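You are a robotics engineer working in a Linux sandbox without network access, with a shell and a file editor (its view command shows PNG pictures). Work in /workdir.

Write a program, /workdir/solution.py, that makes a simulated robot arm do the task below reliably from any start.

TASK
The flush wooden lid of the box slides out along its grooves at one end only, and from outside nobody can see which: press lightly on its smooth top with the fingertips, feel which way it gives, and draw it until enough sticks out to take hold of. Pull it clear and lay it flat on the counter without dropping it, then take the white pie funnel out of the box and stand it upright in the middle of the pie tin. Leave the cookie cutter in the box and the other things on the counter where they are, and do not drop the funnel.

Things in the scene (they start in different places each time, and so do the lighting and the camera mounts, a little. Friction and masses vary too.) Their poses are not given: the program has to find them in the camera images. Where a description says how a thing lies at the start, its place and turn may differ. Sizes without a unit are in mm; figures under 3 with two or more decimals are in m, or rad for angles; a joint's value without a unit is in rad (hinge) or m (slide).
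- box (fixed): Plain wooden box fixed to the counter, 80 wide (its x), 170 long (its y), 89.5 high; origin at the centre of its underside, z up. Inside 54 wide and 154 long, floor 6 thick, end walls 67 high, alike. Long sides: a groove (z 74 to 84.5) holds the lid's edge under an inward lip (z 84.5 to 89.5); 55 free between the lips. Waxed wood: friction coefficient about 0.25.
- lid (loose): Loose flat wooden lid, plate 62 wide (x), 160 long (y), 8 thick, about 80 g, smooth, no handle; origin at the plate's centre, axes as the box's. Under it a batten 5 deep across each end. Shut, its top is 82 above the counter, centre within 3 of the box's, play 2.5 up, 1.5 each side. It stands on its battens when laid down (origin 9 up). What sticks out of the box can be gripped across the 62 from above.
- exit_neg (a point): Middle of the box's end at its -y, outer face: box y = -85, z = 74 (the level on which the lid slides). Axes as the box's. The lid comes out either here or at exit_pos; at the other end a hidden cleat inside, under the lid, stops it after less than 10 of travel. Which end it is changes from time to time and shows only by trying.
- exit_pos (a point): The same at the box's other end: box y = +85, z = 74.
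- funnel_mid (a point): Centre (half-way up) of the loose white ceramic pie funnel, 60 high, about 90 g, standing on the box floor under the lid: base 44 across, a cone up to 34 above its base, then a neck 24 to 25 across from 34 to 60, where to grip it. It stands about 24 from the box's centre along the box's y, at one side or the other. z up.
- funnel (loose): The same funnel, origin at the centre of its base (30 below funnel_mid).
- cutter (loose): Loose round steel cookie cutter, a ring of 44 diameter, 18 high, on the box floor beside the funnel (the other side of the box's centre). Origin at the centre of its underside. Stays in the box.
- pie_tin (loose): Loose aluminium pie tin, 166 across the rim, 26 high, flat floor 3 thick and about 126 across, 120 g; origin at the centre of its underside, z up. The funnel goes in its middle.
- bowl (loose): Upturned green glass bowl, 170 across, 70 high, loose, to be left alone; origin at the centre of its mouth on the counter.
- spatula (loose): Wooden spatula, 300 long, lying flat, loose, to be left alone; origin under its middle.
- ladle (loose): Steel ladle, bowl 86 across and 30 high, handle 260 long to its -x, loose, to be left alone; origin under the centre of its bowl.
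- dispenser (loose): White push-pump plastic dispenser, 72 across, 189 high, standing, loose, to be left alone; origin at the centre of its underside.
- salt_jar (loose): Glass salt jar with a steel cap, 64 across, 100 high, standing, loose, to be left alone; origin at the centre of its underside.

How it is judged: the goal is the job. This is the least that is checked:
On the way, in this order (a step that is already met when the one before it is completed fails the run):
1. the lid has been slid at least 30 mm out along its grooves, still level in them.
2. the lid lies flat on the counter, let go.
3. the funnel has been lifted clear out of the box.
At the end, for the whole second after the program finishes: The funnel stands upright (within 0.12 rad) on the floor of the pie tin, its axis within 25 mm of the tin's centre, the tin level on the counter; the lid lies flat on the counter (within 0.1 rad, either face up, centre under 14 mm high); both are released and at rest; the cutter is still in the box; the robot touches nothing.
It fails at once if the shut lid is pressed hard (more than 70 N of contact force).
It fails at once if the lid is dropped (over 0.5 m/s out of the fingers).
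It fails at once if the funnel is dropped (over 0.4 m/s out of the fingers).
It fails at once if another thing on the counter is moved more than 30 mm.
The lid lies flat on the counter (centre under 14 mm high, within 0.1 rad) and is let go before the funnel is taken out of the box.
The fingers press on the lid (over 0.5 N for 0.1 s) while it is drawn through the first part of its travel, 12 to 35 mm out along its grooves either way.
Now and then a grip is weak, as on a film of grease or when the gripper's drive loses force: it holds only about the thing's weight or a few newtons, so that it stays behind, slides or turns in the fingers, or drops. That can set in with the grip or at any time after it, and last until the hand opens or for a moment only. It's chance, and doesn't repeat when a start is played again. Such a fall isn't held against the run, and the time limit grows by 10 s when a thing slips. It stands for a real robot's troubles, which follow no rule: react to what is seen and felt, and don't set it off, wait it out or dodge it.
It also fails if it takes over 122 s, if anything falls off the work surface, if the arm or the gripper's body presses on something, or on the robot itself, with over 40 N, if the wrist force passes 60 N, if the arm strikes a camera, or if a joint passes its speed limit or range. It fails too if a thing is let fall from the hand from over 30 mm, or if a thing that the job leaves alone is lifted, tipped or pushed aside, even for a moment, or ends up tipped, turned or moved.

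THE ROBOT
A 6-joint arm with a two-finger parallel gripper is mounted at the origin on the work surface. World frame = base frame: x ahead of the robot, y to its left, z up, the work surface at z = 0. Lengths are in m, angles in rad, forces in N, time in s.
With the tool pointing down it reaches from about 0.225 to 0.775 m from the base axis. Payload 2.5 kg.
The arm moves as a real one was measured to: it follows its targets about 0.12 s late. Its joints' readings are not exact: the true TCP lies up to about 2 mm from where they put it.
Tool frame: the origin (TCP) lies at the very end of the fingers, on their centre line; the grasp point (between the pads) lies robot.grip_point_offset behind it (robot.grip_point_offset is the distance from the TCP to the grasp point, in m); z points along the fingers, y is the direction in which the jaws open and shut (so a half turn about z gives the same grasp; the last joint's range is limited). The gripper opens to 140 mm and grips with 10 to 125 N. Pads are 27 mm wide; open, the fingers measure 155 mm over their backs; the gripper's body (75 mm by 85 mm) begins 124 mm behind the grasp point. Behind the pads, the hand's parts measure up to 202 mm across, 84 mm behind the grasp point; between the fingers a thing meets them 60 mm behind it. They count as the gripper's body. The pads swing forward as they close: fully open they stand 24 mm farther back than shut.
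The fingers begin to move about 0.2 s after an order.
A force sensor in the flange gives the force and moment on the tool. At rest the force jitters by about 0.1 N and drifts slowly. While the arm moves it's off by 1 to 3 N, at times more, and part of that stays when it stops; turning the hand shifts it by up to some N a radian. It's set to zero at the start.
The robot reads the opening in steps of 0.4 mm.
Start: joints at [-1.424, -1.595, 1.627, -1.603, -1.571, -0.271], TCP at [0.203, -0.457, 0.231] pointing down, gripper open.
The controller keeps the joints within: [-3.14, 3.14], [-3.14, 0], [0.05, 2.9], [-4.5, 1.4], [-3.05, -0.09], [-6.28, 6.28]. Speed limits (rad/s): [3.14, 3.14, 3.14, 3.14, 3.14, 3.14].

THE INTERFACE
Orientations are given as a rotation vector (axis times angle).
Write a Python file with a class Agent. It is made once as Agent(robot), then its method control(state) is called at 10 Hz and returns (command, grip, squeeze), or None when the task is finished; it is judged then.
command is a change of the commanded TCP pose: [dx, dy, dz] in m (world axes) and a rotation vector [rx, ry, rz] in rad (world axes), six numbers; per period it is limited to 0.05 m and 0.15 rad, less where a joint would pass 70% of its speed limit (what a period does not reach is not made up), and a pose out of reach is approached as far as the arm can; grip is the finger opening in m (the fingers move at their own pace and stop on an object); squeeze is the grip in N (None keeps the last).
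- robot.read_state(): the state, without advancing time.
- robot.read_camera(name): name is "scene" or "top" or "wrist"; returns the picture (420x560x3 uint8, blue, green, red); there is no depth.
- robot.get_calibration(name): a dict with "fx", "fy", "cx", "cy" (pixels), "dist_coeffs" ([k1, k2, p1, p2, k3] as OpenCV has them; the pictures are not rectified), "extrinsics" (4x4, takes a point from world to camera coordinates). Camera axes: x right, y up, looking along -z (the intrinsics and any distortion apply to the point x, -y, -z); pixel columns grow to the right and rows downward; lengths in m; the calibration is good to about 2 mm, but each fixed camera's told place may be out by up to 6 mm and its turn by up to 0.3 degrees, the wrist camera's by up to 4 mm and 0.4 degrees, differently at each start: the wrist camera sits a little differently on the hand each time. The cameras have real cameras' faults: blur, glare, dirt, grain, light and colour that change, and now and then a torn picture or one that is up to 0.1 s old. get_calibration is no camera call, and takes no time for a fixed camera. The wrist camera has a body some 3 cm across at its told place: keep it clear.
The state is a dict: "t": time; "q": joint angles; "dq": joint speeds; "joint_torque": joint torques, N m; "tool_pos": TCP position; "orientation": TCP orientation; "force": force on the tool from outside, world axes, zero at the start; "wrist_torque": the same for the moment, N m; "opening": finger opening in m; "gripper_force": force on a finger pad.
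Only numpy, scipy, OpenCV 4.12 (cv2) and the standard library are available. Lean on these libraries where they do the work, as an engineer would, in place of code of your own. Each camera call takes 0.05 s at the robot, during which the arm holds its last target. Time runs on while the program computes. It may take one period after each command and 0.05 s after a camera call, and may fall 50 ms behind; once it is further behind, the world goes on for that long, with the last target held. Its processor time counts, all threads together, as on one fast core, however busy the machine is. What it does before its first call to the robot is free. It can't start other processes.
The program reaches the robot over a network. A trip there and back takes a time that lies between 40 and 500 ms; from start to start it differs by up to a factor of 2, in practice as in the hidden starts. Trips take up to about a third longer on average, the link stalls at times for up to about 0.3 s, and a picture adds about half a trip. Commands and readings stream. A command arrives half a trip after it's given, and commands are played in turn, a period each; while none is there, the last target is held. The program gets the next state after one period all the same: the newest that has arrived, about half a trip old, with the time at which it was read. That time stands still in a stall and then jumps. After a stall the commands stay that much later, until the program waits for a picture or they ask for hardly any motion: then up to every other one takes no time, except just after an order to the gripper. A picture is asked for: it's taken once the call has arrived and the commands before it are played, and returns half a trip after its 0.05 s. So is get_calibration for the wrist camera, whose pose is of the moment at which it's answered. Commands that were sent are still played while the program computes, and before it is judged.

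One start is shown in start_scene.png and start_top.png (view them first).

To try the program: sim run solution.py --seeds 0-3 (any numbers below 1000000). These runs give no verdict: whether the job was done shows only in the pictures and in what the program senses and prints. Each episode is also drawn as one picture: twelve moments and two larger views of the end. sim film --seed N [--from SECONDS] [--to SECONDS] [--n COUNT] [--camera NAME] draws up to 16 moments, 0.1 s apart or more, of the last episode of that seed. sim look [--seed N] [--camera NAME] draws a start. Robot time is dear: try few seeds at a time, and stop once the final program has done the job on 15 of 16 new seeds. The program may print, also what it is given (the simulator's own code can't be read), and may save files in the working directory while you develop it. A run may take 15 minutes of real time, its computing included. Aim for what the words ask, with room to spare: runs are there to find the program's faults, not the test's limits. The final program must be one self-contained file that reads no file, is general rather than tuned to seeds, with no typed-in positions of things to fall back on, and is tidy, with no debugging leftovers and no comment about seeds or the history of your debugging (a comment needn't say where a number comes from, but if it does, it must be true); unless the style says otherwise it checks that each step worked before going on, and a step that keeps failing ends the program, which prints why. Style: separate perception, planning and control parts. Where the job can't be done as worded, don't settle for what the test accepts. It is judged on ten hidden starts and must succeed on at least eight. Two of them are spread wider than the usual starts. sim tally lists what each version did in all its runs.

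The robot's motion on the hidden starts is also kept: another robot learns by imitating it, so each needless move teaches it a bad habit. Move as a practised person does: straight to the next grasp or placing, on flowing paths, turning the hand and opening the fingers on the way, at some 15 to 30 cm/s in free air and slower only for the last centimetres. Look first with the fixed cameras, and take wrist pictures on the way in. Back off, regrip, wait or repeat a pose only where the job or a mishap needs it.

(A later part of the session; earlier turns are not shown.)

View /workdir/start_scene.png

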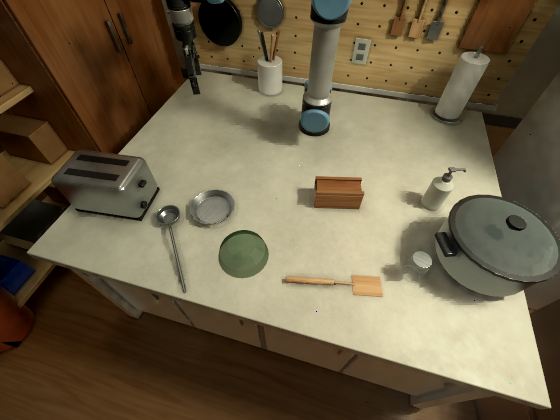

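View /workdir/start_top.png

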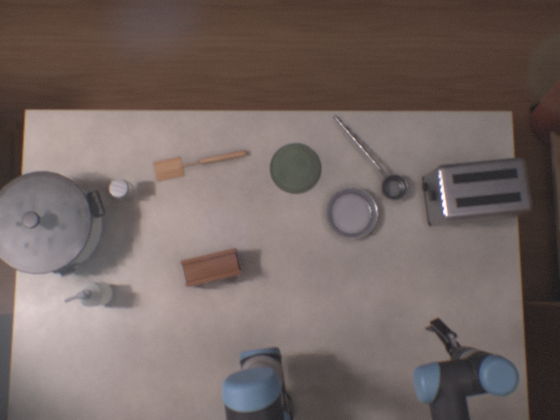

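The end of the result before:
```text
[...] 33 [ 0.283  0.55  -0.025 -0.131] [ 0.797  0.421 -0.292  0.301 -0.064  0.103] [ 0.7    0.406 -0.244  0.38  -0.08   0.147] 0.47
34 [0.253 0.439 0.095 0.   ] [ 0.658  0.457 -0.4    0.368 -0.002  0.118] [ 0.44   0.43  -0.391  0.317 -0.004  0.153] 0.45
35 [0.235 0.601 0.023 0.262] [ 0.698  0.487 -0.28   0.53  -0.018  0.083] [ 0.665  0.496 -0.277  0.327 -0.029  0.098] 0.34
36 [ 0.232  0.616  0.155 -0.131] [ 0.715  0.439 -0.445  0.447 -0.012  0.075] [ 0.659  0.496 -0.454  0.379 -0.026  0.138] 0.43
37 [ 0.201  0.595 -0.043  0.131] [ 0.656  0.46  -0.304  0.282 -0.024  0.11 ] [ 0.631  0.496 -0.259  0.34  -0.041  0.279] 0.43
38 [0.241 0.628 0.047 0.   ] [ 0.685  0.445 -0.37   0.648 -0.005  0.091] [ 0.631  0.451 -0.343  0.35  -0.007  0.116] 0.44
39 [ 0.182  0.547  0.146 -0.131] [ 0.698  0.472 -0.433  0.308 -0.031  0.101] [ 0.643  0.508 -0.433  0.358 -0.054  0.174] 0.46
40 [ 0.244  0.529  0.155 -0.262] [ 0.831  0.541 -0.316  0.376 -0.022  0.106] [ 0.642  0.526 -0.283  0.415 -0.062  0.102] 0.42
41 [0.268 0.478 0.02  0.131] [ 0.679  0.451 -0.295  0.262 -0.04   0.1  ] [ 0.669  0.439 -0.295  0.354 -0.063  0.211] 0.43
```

```bash
cd /workdir; cat dev/per.py | sed '/^if __name__/,$d' > dev/exp1.py; cat >> dev/exp1.py <<'E'
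import pickle,glob
def Rof(yaw):
    c,s=np.cos(yaw),np.sin(yaw)
    return Rotation.from_matrix(np.array([[s,-c,0],[-c,-s,0],[0,0,-1.]]))
class Agent:
    def __init__(s,r):
        s.r=r; s.g=None; s.grip=0.14; s.log=[]; s.pics=[]
    def control(s,st):
        s.st=st
        if s.g is None:
            s.p=st['tool_pos'].copy(); s.R=Rotation.from_rotvec(st['orientation']); s.g=s.run()
        try: p,R=next(s.g)
        except StopIteration:
            pickle.dump((s.log,s.pics),open('/workdir/data/e%d.pkl'%len(glob.glob('/workdir/data/e*.pkl')),'wb')); return None
        c=np.r_[p-s.p,(R*s.R.inv()).as_rotvec()]; s.p=p.copy(); s.R=R
        s.log.append((st,p.copy()))
        return c,s.grip,40
    def go(s,p,T,R=None,lin=False):
        p0=s.p.copy();R0=s.R; w=np.zeros(3) if R is None else (R*R0.inv()).as_rotvec(); n=int(T*10)
        for i in range(1,n+1):
            u=i/n; u=u if lin else u*u*(3-2*u)
            yield p0+u*(np.array(p)-p0),Rotation.from_rotvec(w*u)*R0
    def pic(s,n='wrist'):
        im=s.r.read_camera(n); st=s.r.read_state(); c=s.r.get_calibration(n); s.pics.append((n,im,c,st)); return View(im,c)
    def run(s):
        v=s.pic('top'); s.pic('scene'); s.pic()
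        _,x,y,yaw=find_box(v); print(x,y,yaw)
        ay=np.array([-np.sin(yaw),np.cos(yaw),0]); c=np.array([x,y,0]); Z=np.array([0,0,1.])
        yield from s.go(c+Z*0.16,3,Rof(yaw)); yield from s.go(s.p,.3); s.pic()
        s.grip=0.08
        yield from s.go(s.p,1.2); s.pic()
        s.grip=0
        yield from s.go(s.p,1.2); s.pic()
        yield from s.go(c+Z*0.09,1); yield from s.go(s.p,.5); s.pic()
        f0=s.st['force'].copy()
        while s.st['force'][2]-f0[2]<8 and s.p[2]>0.07: yield s.p-Z*0.0002,s.R
        yield from s.go(s.p,1); s.pic()
        yield from s.go(s.p+ay*0.03,1.5,lin=True); yield from s.go(s.p,.5); s.pic()
        yield from s.go(s.p-ay*0.06,3,lin=True); yield from s.go(s.p,.5); s.pic()
        yield from s.go(s.p+Z*0.03,1); yield from s.go(s.p,.5); s.pic(); s.pic('top'); s.pic('scene')
E
sim run dev/exp1.py --seeds 29; cat > dev/show1.py <<'E'
import pickle,sys,cv2,numpy as np
np.set_printoptions(precision=2,suppress=True,linewidth=200)
log,pics=pickle.load(open(sys.argv[1],'rb'))
for st,p in log[25:]: print('%.2f'%st['t'],p*1e3,st['tool_pos']*1e3,st['force'],st['wrist_torque'],'%.1f'%(st['opening']*1e3),'%.1f'%st['gripper_force'])
im=[p[1] for p in pics]; im+=[im[0]*0]*(-len(im)%4)
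cv2.imwrite('data/m.png',np.vstack([np.hstack(im[i:i+4]) for i in range(0,len(im),4)]))
E
python3 dev/show1.py data/e0.pkl
```

View /workdir/data/m.png

```text
seed 29: ran (31.02 s, 0.14 s of it while the program computed)
  peaks (forces smoothed over 0.04 s; joint_speed as a share of its limit): {'wrist_N': 16.03, 'joint_speed': 0.38}
  printed:
    0.6190000000000004 0.18200000000000083 -0.1308996938995739
seed 29 drawn, picture: /workdir/pics/film_2_29.png
1 run
4.35 [598.78 150.95 163.46] [514.86  20.52 178.24] [ 0.82 -1.48 -0.65] [ 0.04 -0.01  0.01] 139.9 0.0
4.48 [607.35 164.11 161.99] [538.18  56.64 174.22] [-0.22 -1.87 -1.22] [ 0.08 -0.02  0.01] 139.9 0.0
4.58 [613.7  173.86 160.91] [554.31  81.59 171.4 ] [ 0.95 -2.69 -0.15] [ 0.08 -0.03  0.  ] 139.9 0.0
4.67 [617.64 179.92 160.23] [567.86 102.6  169.04] [ 0.12 -1.99 -0.76] [ 0.1  -0.04  0.  ] 139.9 0.0
4.76 [619. 182. 160.] [579.06 119.92 167.07] [ 1.05 -2.59  0.06] [ 0.08 -0.03  0.01] 139.9 0.0
4.88 [619. 182. 160.] [593.57 142.49 164.5 ] [ 0.67 -1.68 -0.11] [ 0.1  -0.03  0.01] 139.9 0.0
4.97 [619. 182. 160.] [602.32 156.08 162.93] [ 1.27 -1.47  0.09] [ 0.11 -0.04  0.02] 139.9 0.0
5.07 [619. 182. 160.] [609.27 166.92 161.68] [ 0.99 -1.1  -0.42] [ 0.12 -0.04  0.02] 139.9 0.0
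5.17 [619. 182. 160.] [614.68 175.36 160.68] [ 1.41 -0.66  0.18] [ 0.12 -0.04  0.02] 139.9 0.0
6.13 [619. 182. 160.] [619.01 181.99 160.01] [ 0.82 -1.92 -0.29] [0.03 0.01 0.01] 139.9 0.0
6.25 [619. 182. 160.] [619.   182.01 160.01] [ 0.84 -2.17 -0.31] [0.04 0.01 0.01] 139.9 0.0
6.35 [619. 182. 160.] [619.02 181.99 160.02] [ 0.73 -2.12 -0.2 ] [0.04 0.01 0.02] 139.9 0.0
6.44 [619. 182. 160.] [619.   182.   160.03] [ 0.96 -1.95 -0.49] [0.04 0.01 0.01] 139.9 0.0
6.54 [619. 182. 160.] [619.   182.01 159.99] [ 0.93 -2.28 -0.42] [0.04 0.01 0.01] 139.9 0.0
6.63 [619. 182. 160.] [619.02 181.99 160.03] [ 1.02 -2.08 -0.81] [ 0.04 -0.01  0.01] 126.1 0.0
6.74 [619. 182. 160.] [618.99 182.   159.99] [ 1.07 -2.26 -0.42] [0.04 0.   0.02] 98.8 0.0
6.85 [619. 182. 160.] [619.   182.01 160.01] [ 0.94 -2.14 -0.3 ] [0.03 0.01 0.02] 80.2 0.0
6.95 [619. 182. 160.] [619.   182.01 159.99] [ 0.96 -2.45 -0.27] [0.04 0.01 0.01] 79.8 0.0
7.04 [619. 182. 160.] [618.99 182.   160.01] [ 0.97 -2.22 -0.37] [0.04 0.01 0.02] 79.8 0.0
7.15 [619. 182. 160.] [619.   182.01 160.02] [ 1.01 -2.23 -0.22] [0.04 0.01 0.02] 79.8 0.0
7.25 [619. 182. 160.] [619.01 182.   160.05] [ 0.79 -2.26 -0.18] [0.04 0.01 0.01] 79.8 0.0
8.18 [619. 182. 160.] [619.   181.97 160.01] [ 0.83 -2.31 -0.49] [0.04 0.01 0.01] 79.8 0.0
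8.30 [619. 182. 160.] [619.01 181.99 160.  ] [ 0.76 -2.47 -0.27] [0.04 0.01 0.01] 79.8 0.0
8.38 [619. 182. 160.] [619.01 182.02 160.02] [ 0.81 -2.23 -0.35] [0.04 0.01 0.01] 79.8 0.0
8.49 [619. 182. 160.] [619.   182.01 160.  ] [ 0.81 -2.2  -0.24] [0.04 0.01 0.02] 79.8 0.0
8.59 [619. 182. 160.] [619.01 181.99 160.  ] [ 0.66 -2.41 -0.32] [0.04 0.01 0.01] 79.8 0.0
8.68 [619. 182. 160.] [619.01 182.   160.01] [ 1.   -2.21 -0.36] [0.04 0.01 0.02] 63.8 0.0
8.78 [619. 182. 160.] [618.99 182.02 159.99] [ 0.75 -2.15 -0.18] [0.04 0.01 0.01] 36.9 0.0
8.88 [619. 182. 160.] [619.   182.   159.99] [ 0.98 -2.37 -0.29] [0.03 0.01 0.02] 13.8 0.0
8.88 [619. 182. 160.] [619.   182.   159.99] [ 0.98 -2.37 -0.29] [0.03 0.01 0.02] 13.8 0.0
9.07 [619. 182. 160.] [619.   181.99 160.01] [ 0.82 -2.31 -0.21] [0.04 0.01 0.02] 0.0 0.0
9.20 [619. 182. 160.] [618.99 182.02 160.01] [ 0.86 -2.29 -0.23] [0.03 0.01 0.02] 0.0 0.0
9.28 [619.   182.   158.04] [618.99 182.02 159.99] [ 0.8  -2.22 -0.28] [0.04 0.02 0.02] 0.0 0.0
10.31 [619.   182.   152.72] [619.01 182.   160.03] [ 0.83 -2.4  -0.29] [0.04 0.01 0.02] 0.0 0.0
10.41 [619.   182.   144.88] [618.99 182.   160.01] [ 0.83 -2.33 -0.21] [0.04 0.01 0.01] 0.0 0.0
10.51 [619.   182.   135.36] [619.   181.98 160.01] [ 0.82 -2.13 -0.3 ] [0.04 0.01 0.02] 0.0 0.0
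10.61 [619. 182. 125.] [619.05 182.01 159.79] [ 0.73 -2.31 -0.48] [0.04 0.01 0.01] 0.0 0.0
10.71 [619.   182.   114.64] [619.04 182.   158.41] [ 0.96 -2.32  0.74] [0.02 0.01 0.02] 0.0 0.0
10.81 [619.   182.   105.12] [619.08 182.02 154.77] [ 1.21 -2.01  0.85] [0.03 0.01 0.02] 0.0 0.0
10.90 [619.   182.    97.28] [619.12 182.01 148.93] [ 1.24 -2.34 -0.01] [0.04 0.01 0.02] 0.0 0.0
11.00 [619.   182.    91.96] [619.13 182.01 140.45] [ 0.68 -1.97  0.54] [0.02 0.02 0.02] 0.0 0.0
11.08 [619. 182.  90.] [619.13 181.98 132.38] [ 1.71 -1.83  0.08] [0.02 0.02 0.02] 0.0 0.0
11.20 [619. 182.  90.] [619.08 182.01 120.43] [ 0.99 -2.43 -0.11] [0.03 0.01 0.01] 0.0 0.0
11.30 [619. 182.  90.] [619.03 182.01 110.54] [ 0.7  -2.69  0.19] [0.03 0.   0.02] 0.0 0.0
11.41 [619. 182.  90.] [618.98 182.   101.24] [ 1.32 -1.83 -0.29] [0.02 0.01 0.02] 0.0 0.0
11.49 [619. 182.  90.] [618.94 182.    95.73] [ 1.27 -2.24 -0.13] [0.03 0.01 0.02] 0.0 0.0
11.60 [619. 182.  90.] [618.92 181.99  91.53] [ 0.95 -2.36 -0.05] [0.02 0.01 0.02] 0.0 0.0
11.70 [619.  182.   89.8] [618.93 182.    90.24] [ 0.83 -2.44  0.13] [0.03 0.01 0.02] 0.0 0.0
12.68 [619.  182.   89.6] [619.   181.99  90.02] [ 1.28 -1.88  0.12] [0.02 0.01 0.02] 0.0 0.0
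12.78 [619.  182.   89.4] [619.01 182.01  90.01] [ 1.02 -1.94  0.06] [0.03 0.01 0.02] 0.0 0.0
12.87 [619.  182.   89.2] [618.99 181.98  89.99] [ 1.08 -2.08  0.1 ] [0.03 0.01 0.02] 0.0 0.0
12.97 [619. 182.  89.] [619.01 182.    90.  ] [ 0.91 -1.96  0.32] [0.02 0.01 0.02] 0.0 0.0
13.07 [619.  182.   88.8] [619.   182.    89.88] [ 1.16 -2.01  0.28] [0.03 0.01 0.01] 0.0 0.0
13.17 [619.  182.   88.6] [619.   182.    89.71] [ 1.07 -2.18  0.15] [0.02 0.01 0.02] 0.0 0.0
13.24 [619.  182.   88.4] [619.01 181.99  89.58] [ 1.03 -2.32 -0.02] [0.04 0.01 0.02] 0.0 0.0
13.38 [619.  182.   88.2] [619.   181.99  89.3 ] [ 1.27 -2.16  0.1 ] [0.03 0.02 0.02] 0.0 0.0
13.47 [619. 182.  88.] [619.   182.    89.11] [ 1.18 -2.29  0.12] [0.03 0.01 0.02] 0.0 0.0
13.57 [619.  182.   87.8] [619.02 181.99  88.95] [ 1.16 -2.39  0.08] [0.04 0.01 0.02] 0.0 0.0
13.66 [619.  182.   87.6] [618.99 182.    88.73] [ 0.98 -2.17  0.03] [0.04 0.01 0.02] 0.0 0.0
13.78 [619.  182.   87.4] [619.01 181.99  88.51] [ 1.14 -2.19  0.1 ] [0.03 0.01 0.01] 0.0 0.0
13.86 [619.  182.   87.2] [618.99 181.99  88.32] [ 1.12 -2.32 -0.07] [0.03 0.01 0.02] 0.0 0.0
13.97 [619. 182.  87.] [619.   181.99  88.1 ] [ 1.03 -2.11  0.15] [0.03 0.01 0.02] 0.0 0.0
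14.07 [619.  182.   86.8] [619.01 182.02  87.92] [ 1.1  -2.37 -0.06] [0.03 0.02 0.02] 0.0 0.0
14.17 [619.  182.   86.6] [619.   182.    87.71] [ 0.94 -2.52 -0.05] [0.04 0.01 0.02] 0.0 0.0
14.28 [619.  182.   86.4] [619.01 182.    87.51] [ 0.88 -2.49 -0.05] [0.03 0.01 0.01] 0.0 0.0
14.38 [619.  182.   86.2] [619.   182.    87.29] [ 0.85 -2.71 -0.06] [0.04 0.01 0.01] 0.0 0.0
14.47 [619. 182.  86.] [619.02 181.99  87.11] [ 0.93 -2.86 -0.24] [0.03 0.01 0.01] 0.0 0.0
14.57 [619.  182.   85.8] [619.01 181.99  86.94] [ 0.77 -2.54 -0.07] [0.03 0.01 0.02] 0.0 0.0
14.64 [619.  182.   85.6] [619.02 182.    86.78] [ 0.54 -2.32 -0.15] [0.03 0.01 0.02] 0.0 0.0
14.78 [619.  182.   85.4] [619.   182.    86.51] [ 0.77 -2.47  0.48] [0.03 0.01 0.01] 0.0 0.0
14.88 [619.  182.   85.2] [619.01 182.    86.31] [ 0.67 -2.38  0.1 ] [0.03 0.01 0.01] 0.0 0.0
14.97 [619. 182.  85.] [619.01 182.    86.12] [ 0.67 -2.39  0.15] [0.03 0.01 0.01] 0.0 0.0
15.06 [619.  182.   84.8] [619.   182.    85.96] [ 0.51 -2.57  0.18] [0.03 0.   0.01] 0.0 0.0
15.18 [619.  182.   84.6] [619.01 182.    85.72] [ 0.86 -2.53  0.35] [0.03 0.01 0.01] 0.0 0.0
15.28 [619.  182.   84.4] [619.01 181.97  85.51] [ 0.73 -2.44  0.22] [0.03 0.01 0.01] 0.0 0.0
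15.38 [619.  182.   84.2] [619.   182.    85.29] [ 0.64 -2.42  0.26] [0.03 0.01 0.01] 0.0 0.0
15.47 [619. 182.  84.] [619.  182.   85.1] [ 0.75 -2.46  0.08] [0.03 0.01 0.01] 0.0 0.0
15.57 [619.  182.   83.8] [619.01 182.    84.93] [ 0.81 -2.5   0.07] [0.04 0.   0.01] 0.0 0.0
15.68 [619.  182.   83.6] [619.   182.    84.71] [ 0.77 -2.73  0.15] [0.03 0.01 0.02] 0.0 0.0
15.76 [619.  182.   83.4] [619.   182.    84.53] [ 0.9  -2.64  0.14] [0.03 0.01 0.01] 0.0 0.0
15.86 [619.  182.   83.2] [619.   182.    84.33] [ 0.71 -2.7   0.01] [0.04 0.01 0.01] 0.0 0.0
15.97 [619. 182.  83.] [619.   181.99  84.11] [ 0.68 -2.78  0.43] [0.03 0.01 0.01] 0.0 0.0
16.07 [619.  182.   82.8] [618.99 182.01  83.91] [ 0.6  -3.    0.13] [0.04 0.01 0.01] 0.0 0.0
16.17 [619.  182.   82.6] [619.01 182.    83.72] [ 0.63 -2.88  0.  ] [0.03 0.01 0.01] 0.0 0.0
16.27 [619.  182.   82.4] [619.01 181.99  83.51] [ 0.72 -2.61  0.18] [0.03 0.01 0.01] 0.0 0.0
16.38 [619.  182.   82.2] [619.  182.   83.3] [ 0.72 -2.31  0.32] [0.03 0.01 0.01] 0.0 0.0
16.48 [619. 182.  82.] [618.97 182.01  83.08] [ 0.63 -2.09  0.19] [0.02 0.01 0.02] 0.0 0.0
16.57 [619.  182.   81.8] [619.   182.    82.92] [ 0.91 -2.12  0.44] [0.03 0.01 0.02] 0.0 0.0
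16.67 [619.  182.   81.6] [619.   182.02  82.72] [ 0.93 -2.61  1.35] [0.02 0.08 0.01] 0.0 0.6
16.77 [619.  182.   81.4] [619.05 182.03  82.66] [ 0.09 -2.55  3.44] [-0.01  0.31  0.02] 0.0 1.4
16.88 [619.  182.   81.2] [619.15 182.01  82.65] [-0.2  -2.63  5.24] [-0.02  0.46  0.03] 0.0 2.4
16.97 [619. 182.  81.] [619.22 182.01  82.62] [-0.37 -2.56  6.68] [-0.02  0.59  0.03] 0.0 3.2
17.07 [619. 182.  81.] [619.28 182.06  82.6 ] [-0.83 -2.51  9.  ] [-0.04  0.73  0.03] 0.0 4.2
17.18 [619. 182.  81.] [619.36 182.06  82.55] [-0.9  -2.74 10.55] [-0.05  0.87  0.03] 0.0 5.1
17.27 [619. 182.  81.] [619.44 182.05  82.53] [-1.08 -2.65 12.41] [-0.06  1.01  0.03] 0.0 5.9
17.38 [619. 182.  81.] [619.51 182.05  82.48] [-1.96 -3.01 14.41] [-0.08  1.17  0.02] 0.0 6.8
17.48 [619. 182.  81.] [619.6  182.07  82.47] [-2.27 -2.92 15.57] [-0.09  1.28  0.03] 0.0 7.6
17.57 [619. 182.  81.] [619.61 182.09  82.45] [-2.35 -2.93 16.04] [-0.1   1.3   0.02] 0.0 7.7
17.68 [619. 182.  81.] [619.63 182.08  82.46] [-2.43 -2.99 16.04] [-0.1   1.31  0.02] 0.0 7.8
17.75 [619. 182.  81.] [619.62 182.09  82.45] [-2.24 -3.03 16.17] [-0.1   1.31  0.02] 0.0 7.8
17.87 [619. 182.  81.] [619.63 182.06  82.45] [-2.34 -3.01 15.75] [-0.1   1.31  0.02] 0.0 7.8
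17.97 [619. 182.  81.] [619.63 182.07  82.46] [-2.63 -2.87 15.81] [-0.09  1.31  0.02] 0.0 7.8
18.06 [619.26 183.98  81.  ] [619.63 182.09  82.46] [-2.46 -3.08 16.09] [-0.09  1.31  0.02] 0.0 7.8
19.04 [619.52 185.97  81.  ] [619.62 182.09  82.46] [-2.52 -3.01 16.21] [-0.1   1.31  0.02] 0.0 7.7
19.12 [619.78 187.95  81.  ] [619.62 182.08  82.45] [-2.44 -2.87 15.98] [-0.1   1.31  0.02] 0.0 7.8
19.23 [620.04 189.93  81.  ] [619.62 182.06  82.44] [-2.65 -3.17 15.94] [-0.1   1.31  0.03] 0.0 7.8
19.33 [620.31 191.91  81.  ] [619.67 182.18  82.46] [-2.21 -4.5  15.75] [-0.61  1.13  0.02] 0.0 7.7
19.44 [620.57 193.9   81.  ] [620.11 183.33  82.48] [ 0.42 -5.87 14.27] [-1.01  0.31  0.01] 0.0 6.8
19.53 [620.83 195.88  81.  ] [620.43 184.97  82.46] [ 0.67 -5.73 13.93] [-1.01  0.18 -0.  ] 0.0 6.7
19.63 [621.09 197.86  81.  ] [620.7  186.92  82.46] [ 0.67 -5.83 13.75] [-1.01  0.18 -0.01] 0.0 6.7
19.74 [621.35 199.85  81.  ] [620.97 188.94  82.48] [ 0.2  -5.79 13.08] [-1.    0.18 -0.01] 0.0 6.8
19.82 [621.61 201.83  81.  ] [621.14 190.3   82.48] [ 0.03 -5.58 13.38] [-1.01  0.19 -0.01] 0.0 6.8
19.93 [621.87 203.81  81.  ] [621.4  192.36  82.49] [ 0.67 -6.08 13.84] [-1.01  0.21 -0.01] 0.0 6.8
20.01 [622.13 205.79  81.  ] [621.61 193.91  82.48] [ 0.36 -6.16 13.44] [-1.02  0.23 -0.  ] 0.0 6.8
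20.14 [622.39 207.78  81.  ] [621.91 196.52  82.45] [-0.84 -6.   13.47] [-1.02  0.27 -0.  ] 0.0 6.8
20.23 [622.65 209.76  81.  ] [622.14 198.18  82.5 ] [-0.21 -5.21 14.38] [-1.04  0.3   0.  ] 0.0 6.8
20.33 [622.92 211.74  81.  ] [622.39 200.32  82.46] [-0.07 -5.69 13.68] [-1.04  0.33  0.02] 0.0 6.8
20.44 [622.92 211.74  81.  ] [622.68 202.48  82.47] [ 0.01 -5.63 14.64] [-1.05  0.36  0.02] 0.0 6.9
20.54 [622.92 211.74  81.  ] [622.94 204.44  82.48] [-0.4  -5.88 14.32] [-1.07  0.41  0.01] 0.0 6.9
20.64 [622.92 211.74  81.  ] [623.18 206.43  82.49] [-0.6  -5.31 13.39] [-1.08  0.5   0.01] 0.0 7.0
20.74 [622.92 211.74  81.  ] [623.39 208.43  82.47] [-0.55 -6.32 13.88] [-1.1   0.58  0.03] 0.0 7.1
20.83 [622.92 211.74  81.  ] [623.62 210.18  82.49] [-1.25 -5.3  14.21] [-1.08  0.63  0.02] 0.0 7.1
20.94 [622.65 209.76  81.  ] [623.77 211.17  82.49] [-0.51 -5.87 14.54] [-1.09  0.55  0.02] 0.0 7.1
21.89 [622.39 207.78  81.  ] [623.8  211.36  82.48] [-0.57 -6.2  14.24] [-1.1   0.57  0.03] 0.0 7.1
22.00 [622.13 205.79  81.  ] [623.8  211.33  82.48] [-0.65 -6.22 13.94] [-1.1   0.57  0.02] 0.0 7.1
22.08 [621.87 203.81  81.  ] [623.8  211.33  82.49] [-0.58 -6.14 14.31] [-1.1   0.57  0.02] 0.0 7.1
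22.19 [621.61 201.83  81.  ] [623.82 211.2   82.49] [-0.13 -4.82 13.59] [-0.68  0.37  0.02] 0.0 6.9
22.29 [621.35 199.85  81.  ] [623.73 210.79  82.5 ] [ 1.99  0.59 12.43] [ 1.12 -0.22  0.04] 0.0 6.1
22.40 [621.09 197.86  81.  ] [623.4  209.1   82.48] [ 1.02  0.98 12.72] [ 1.1  -0.12  0.04] 0.0 6.2
22.51 [620.83 195.88  81.  ] [623.15 206.99  82.49] [ 0.89  0.98 12.48] [ 1.1  -0.12  0.04] 0.0 6.2
22.60 [620.57 193.9   81.  ] [622.9  205.2   82.49] [ 1.14  0.74 12.6 ] [ 1.1  -0.11  0.04] 0.0 6.2
22.70 [620.31 191.91  81.  ] [622.64 203.2   82.48] [ 1.15  0.88 12.31] [ 1.1  -0.12  0.04] 0.0 6.2
22.81 [620.04 189.93  81.  ] [622.37 201.07  82.48] [ 0.83  1.5  12.46] [ 1.1  -0.12  0.04] 0.0 6.2
22.90 [619.78 187.95  81.  ] [622.12 199.25  82.47] [ 1.75  0.79 12.53] [ 1.1  -0.12  0.05] 0.0 6.2
23.01 [619.52 185.97  81.  ] [621.86 197.07  82.48] [ 1.59  0.93 12.25] [ 1.1  -0.12  0.04] 0.0 6.3
23.11 [619.26 183.98  81.  ] [621.6  195.09  82.5 ] [ 0.82  1.35 12.83] [ 1.1  -0.13  0.04] 0.0 6.3
23.19 [619. 182.  81.] [621.37 193.45  82.46] [ 1.37  1.   12.09] [ 1.1  -0.13  0.04] 0.0 6.3
23.30 [618.74 180.02  81.  ] [621.06 191.3   82.45] [ 1.13  1.23 12.63] [ 1.11 -0.13  0.04] 0.0 6.3
23.41 [618.48 178.03  81.  ] [620.82 189.14  82.49] [ 0.8   1.32 12.92] [ 1.09 -0.13  0.04] 0.0 6.3
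23.51 [618.22 176.05  81.  ] [620.54 187.17  82.46] [ 1.02  0.78 12.11] [ 1.11 -0.13  0.04] 0.0 6.3
23.59 [617.96 174.07  81.  ] [620.32 185.56  82.46] [ 1.39  1.07 12.34] [ 1.11 -0.12  0.05] 0.0 6.3
23.71 [617.69 172.09  81.  ] [620.03 183.33  82.44] [ 1.37  1.3  12.44] [ 1.11 -0.13  0.04] 0.0 6.3
23.78 [617.43 170.1   81.  ] [619.84 181.85  82.43] [ 1.3   1.41 12.83] [ 1.11 -0.13  0.04] 0.0 6.3
23.90 [617.17 168.12  81.  ] [619.56 179.54  82.46] [ 1.34  1.53 13.07] [ 1.11 -0.13  0.04] 0.0 6.3
24.01 [616.91 166.14  81.  ] [619.26 177.39  82.45] [ 1.23  0.97 12.48] [ 1.11 -0.13  0.04] 0.0 6.3
24.10 [616.65 164.15  81.  ] [619.04 175.87  82.46] [ 1.54  3.33 12.24] [ 1.88 -0.29  0.01] -0.0 6.0
24.18 [616.39 162.17  81.  ] [618.8  174.28  82.45] [ 1.5   3.24 12.39] [ 1.91 -0.25  0.01] -0.0 6.1
24.31 [616.13 160.19  81.  ] [618.48 171.82  82.45] [ 1.83  4.01 12.05] [ 1.91 -0.24  0.01] -0.0 6.1
24.40 [615.87 158.21  81.  ] [618.24 169.99  82.46] [ 1.9   2.82 12.47] [ 1.92 -0.23  0.02] -0.0 6.1
24.50 [615.61 156.22  81.  ] [617.98 168.01  82.43] [ 1.66  4.05 12.54] [ 1.92 -0.23  0.01] -0.0 6.1
24.59 [615.35 154.24  81.  ] [617.75 166.18  82.43] [ 1.75  3.71 12.25] [ 1.92 -0.23  0.02] -0.0 6.1
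24.70 [615.08 152.26  81.  ] [617.45 164.04  82.42] [ 1.08  3.72 12.23] [ 1.92 -0.24  0.01] -0.0 6.2
24.79 [615.08 152.26  81.  ] [617.22 162.23  82.44] [ 1.4   3.38 12.39] [ 1.92 -0.24  0.01] -0.0 6.2
24.88 [615.08 152.26  81.  ] [617.   160.5   82.44] [ 2.07  3.6  12.6 ] [ 1.93 -0.23  0.01] -0.0 6.2
25.00 [615.08 152.26  81.  ] [616.69 158.23  82.42] [ 1.79  4.12 12.23] [ 1.93 -0.23  0.02] -0.0 6.2
25.11 [615.08 152.26  81.  ] [616.4  156.09  82.39] [ 1.72  3.36 12.35] [ 1.93 -0.23  0.03] -0.0 6.2
25.21 [615.08 152.26  81.  ] [616.17 154.18  82.43] [ 1.73  3.25 12.07] [ 1.91 -0.22  0.01] -0.0 6.2
25.31 [615.08 152.26  81.84] [616.06 153.35  82.42] [ 1.71  3.5  12.45] [ 1.91 -0.23  0.02] -0.0 6.2
26.26 [615.08 152.26  84.12] [616.04 153.2   82.42] [ 1.75  3.95 12.12] [ 2.03 -0.28  0.02] -0.0 6.1
26.35 [615.08 152.26  87.48] [616.06 153.21  82.44] [ 1.9   3.97 11.97] [ 2.03 -0.29  0.01] -0.0 6.1
26.47 [615.08 152.26  91.56] [616.04 153.21  82.43] [ 1.76  4.03 12.15] [ 2.03 -0.29  0.01] -0.0 6.1
26.57 [615.08 152.26  96.  ] [616.03 153.21  82.45] [ 2.4   3.24 10.59] [ 1.8  -0.4   0.02] -0.0 5.5
26.67 [615.08 152.26 100.44] [615.74 152.77  82.58] [ 2.73 -0.6   3.99] [ 0.51 -0.39  0.02] -0.0 2.1
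26.76 [615.08 152.26 104.52] [615.07 152.3   83.18] [ 0.52 -1.97 -0.38] [0.03 0.02 0.01] -0.0 0.0
26.87 [615.08 152.26 107.88] [615.05 152.22  86.05] [ 0.89 -1.59 -0.21] [0.02 0.01 0.02] -0.0 0.0
26.97 [615.08 152.26 110.16] [615.06 152.25  89.69] [ 0.97 -2.05 -0.56] [0.04 0.01 0.03] -0.0 0.0
27.07 [615.08 152.26 111.  ] [615.07 152.25  93.92] [ 0.96 -1.25 -0.06] [0.03 0.01 0.02] -0.0 0.0
27.15 [615.08 152.26 111.  ] [615.09 152.26  97.57] [ 0.9  -2.54 -0.06] [0.03 0.   0.01] -0.0 0.0
27.27 [615.08 152.26 111.  ] [615.12 152.25 102.53] [ 0.6  -2.63 -0.11] [0.04 0.01 0.01] -0.0 0.0
27.35 [615.08 152.26 111.  ] [615.12 152.25 105.63] [ 1.   -2.23  0.02] [0.04 0.01 0.01] -0.0 0.0
27.46 [615.08 152.26 111.  ] [615.13 152.28 108.76] [ 1.06 -2.37 -0.02] [0.03 0.01 0.01] -0.0 0.0
27.56 [615.08 152.26 111.  ] [615.14 152.28 110.39] [ 0.84 -2.07  0.06] [0.03 0.01 0.01] -0.0 0.0
```

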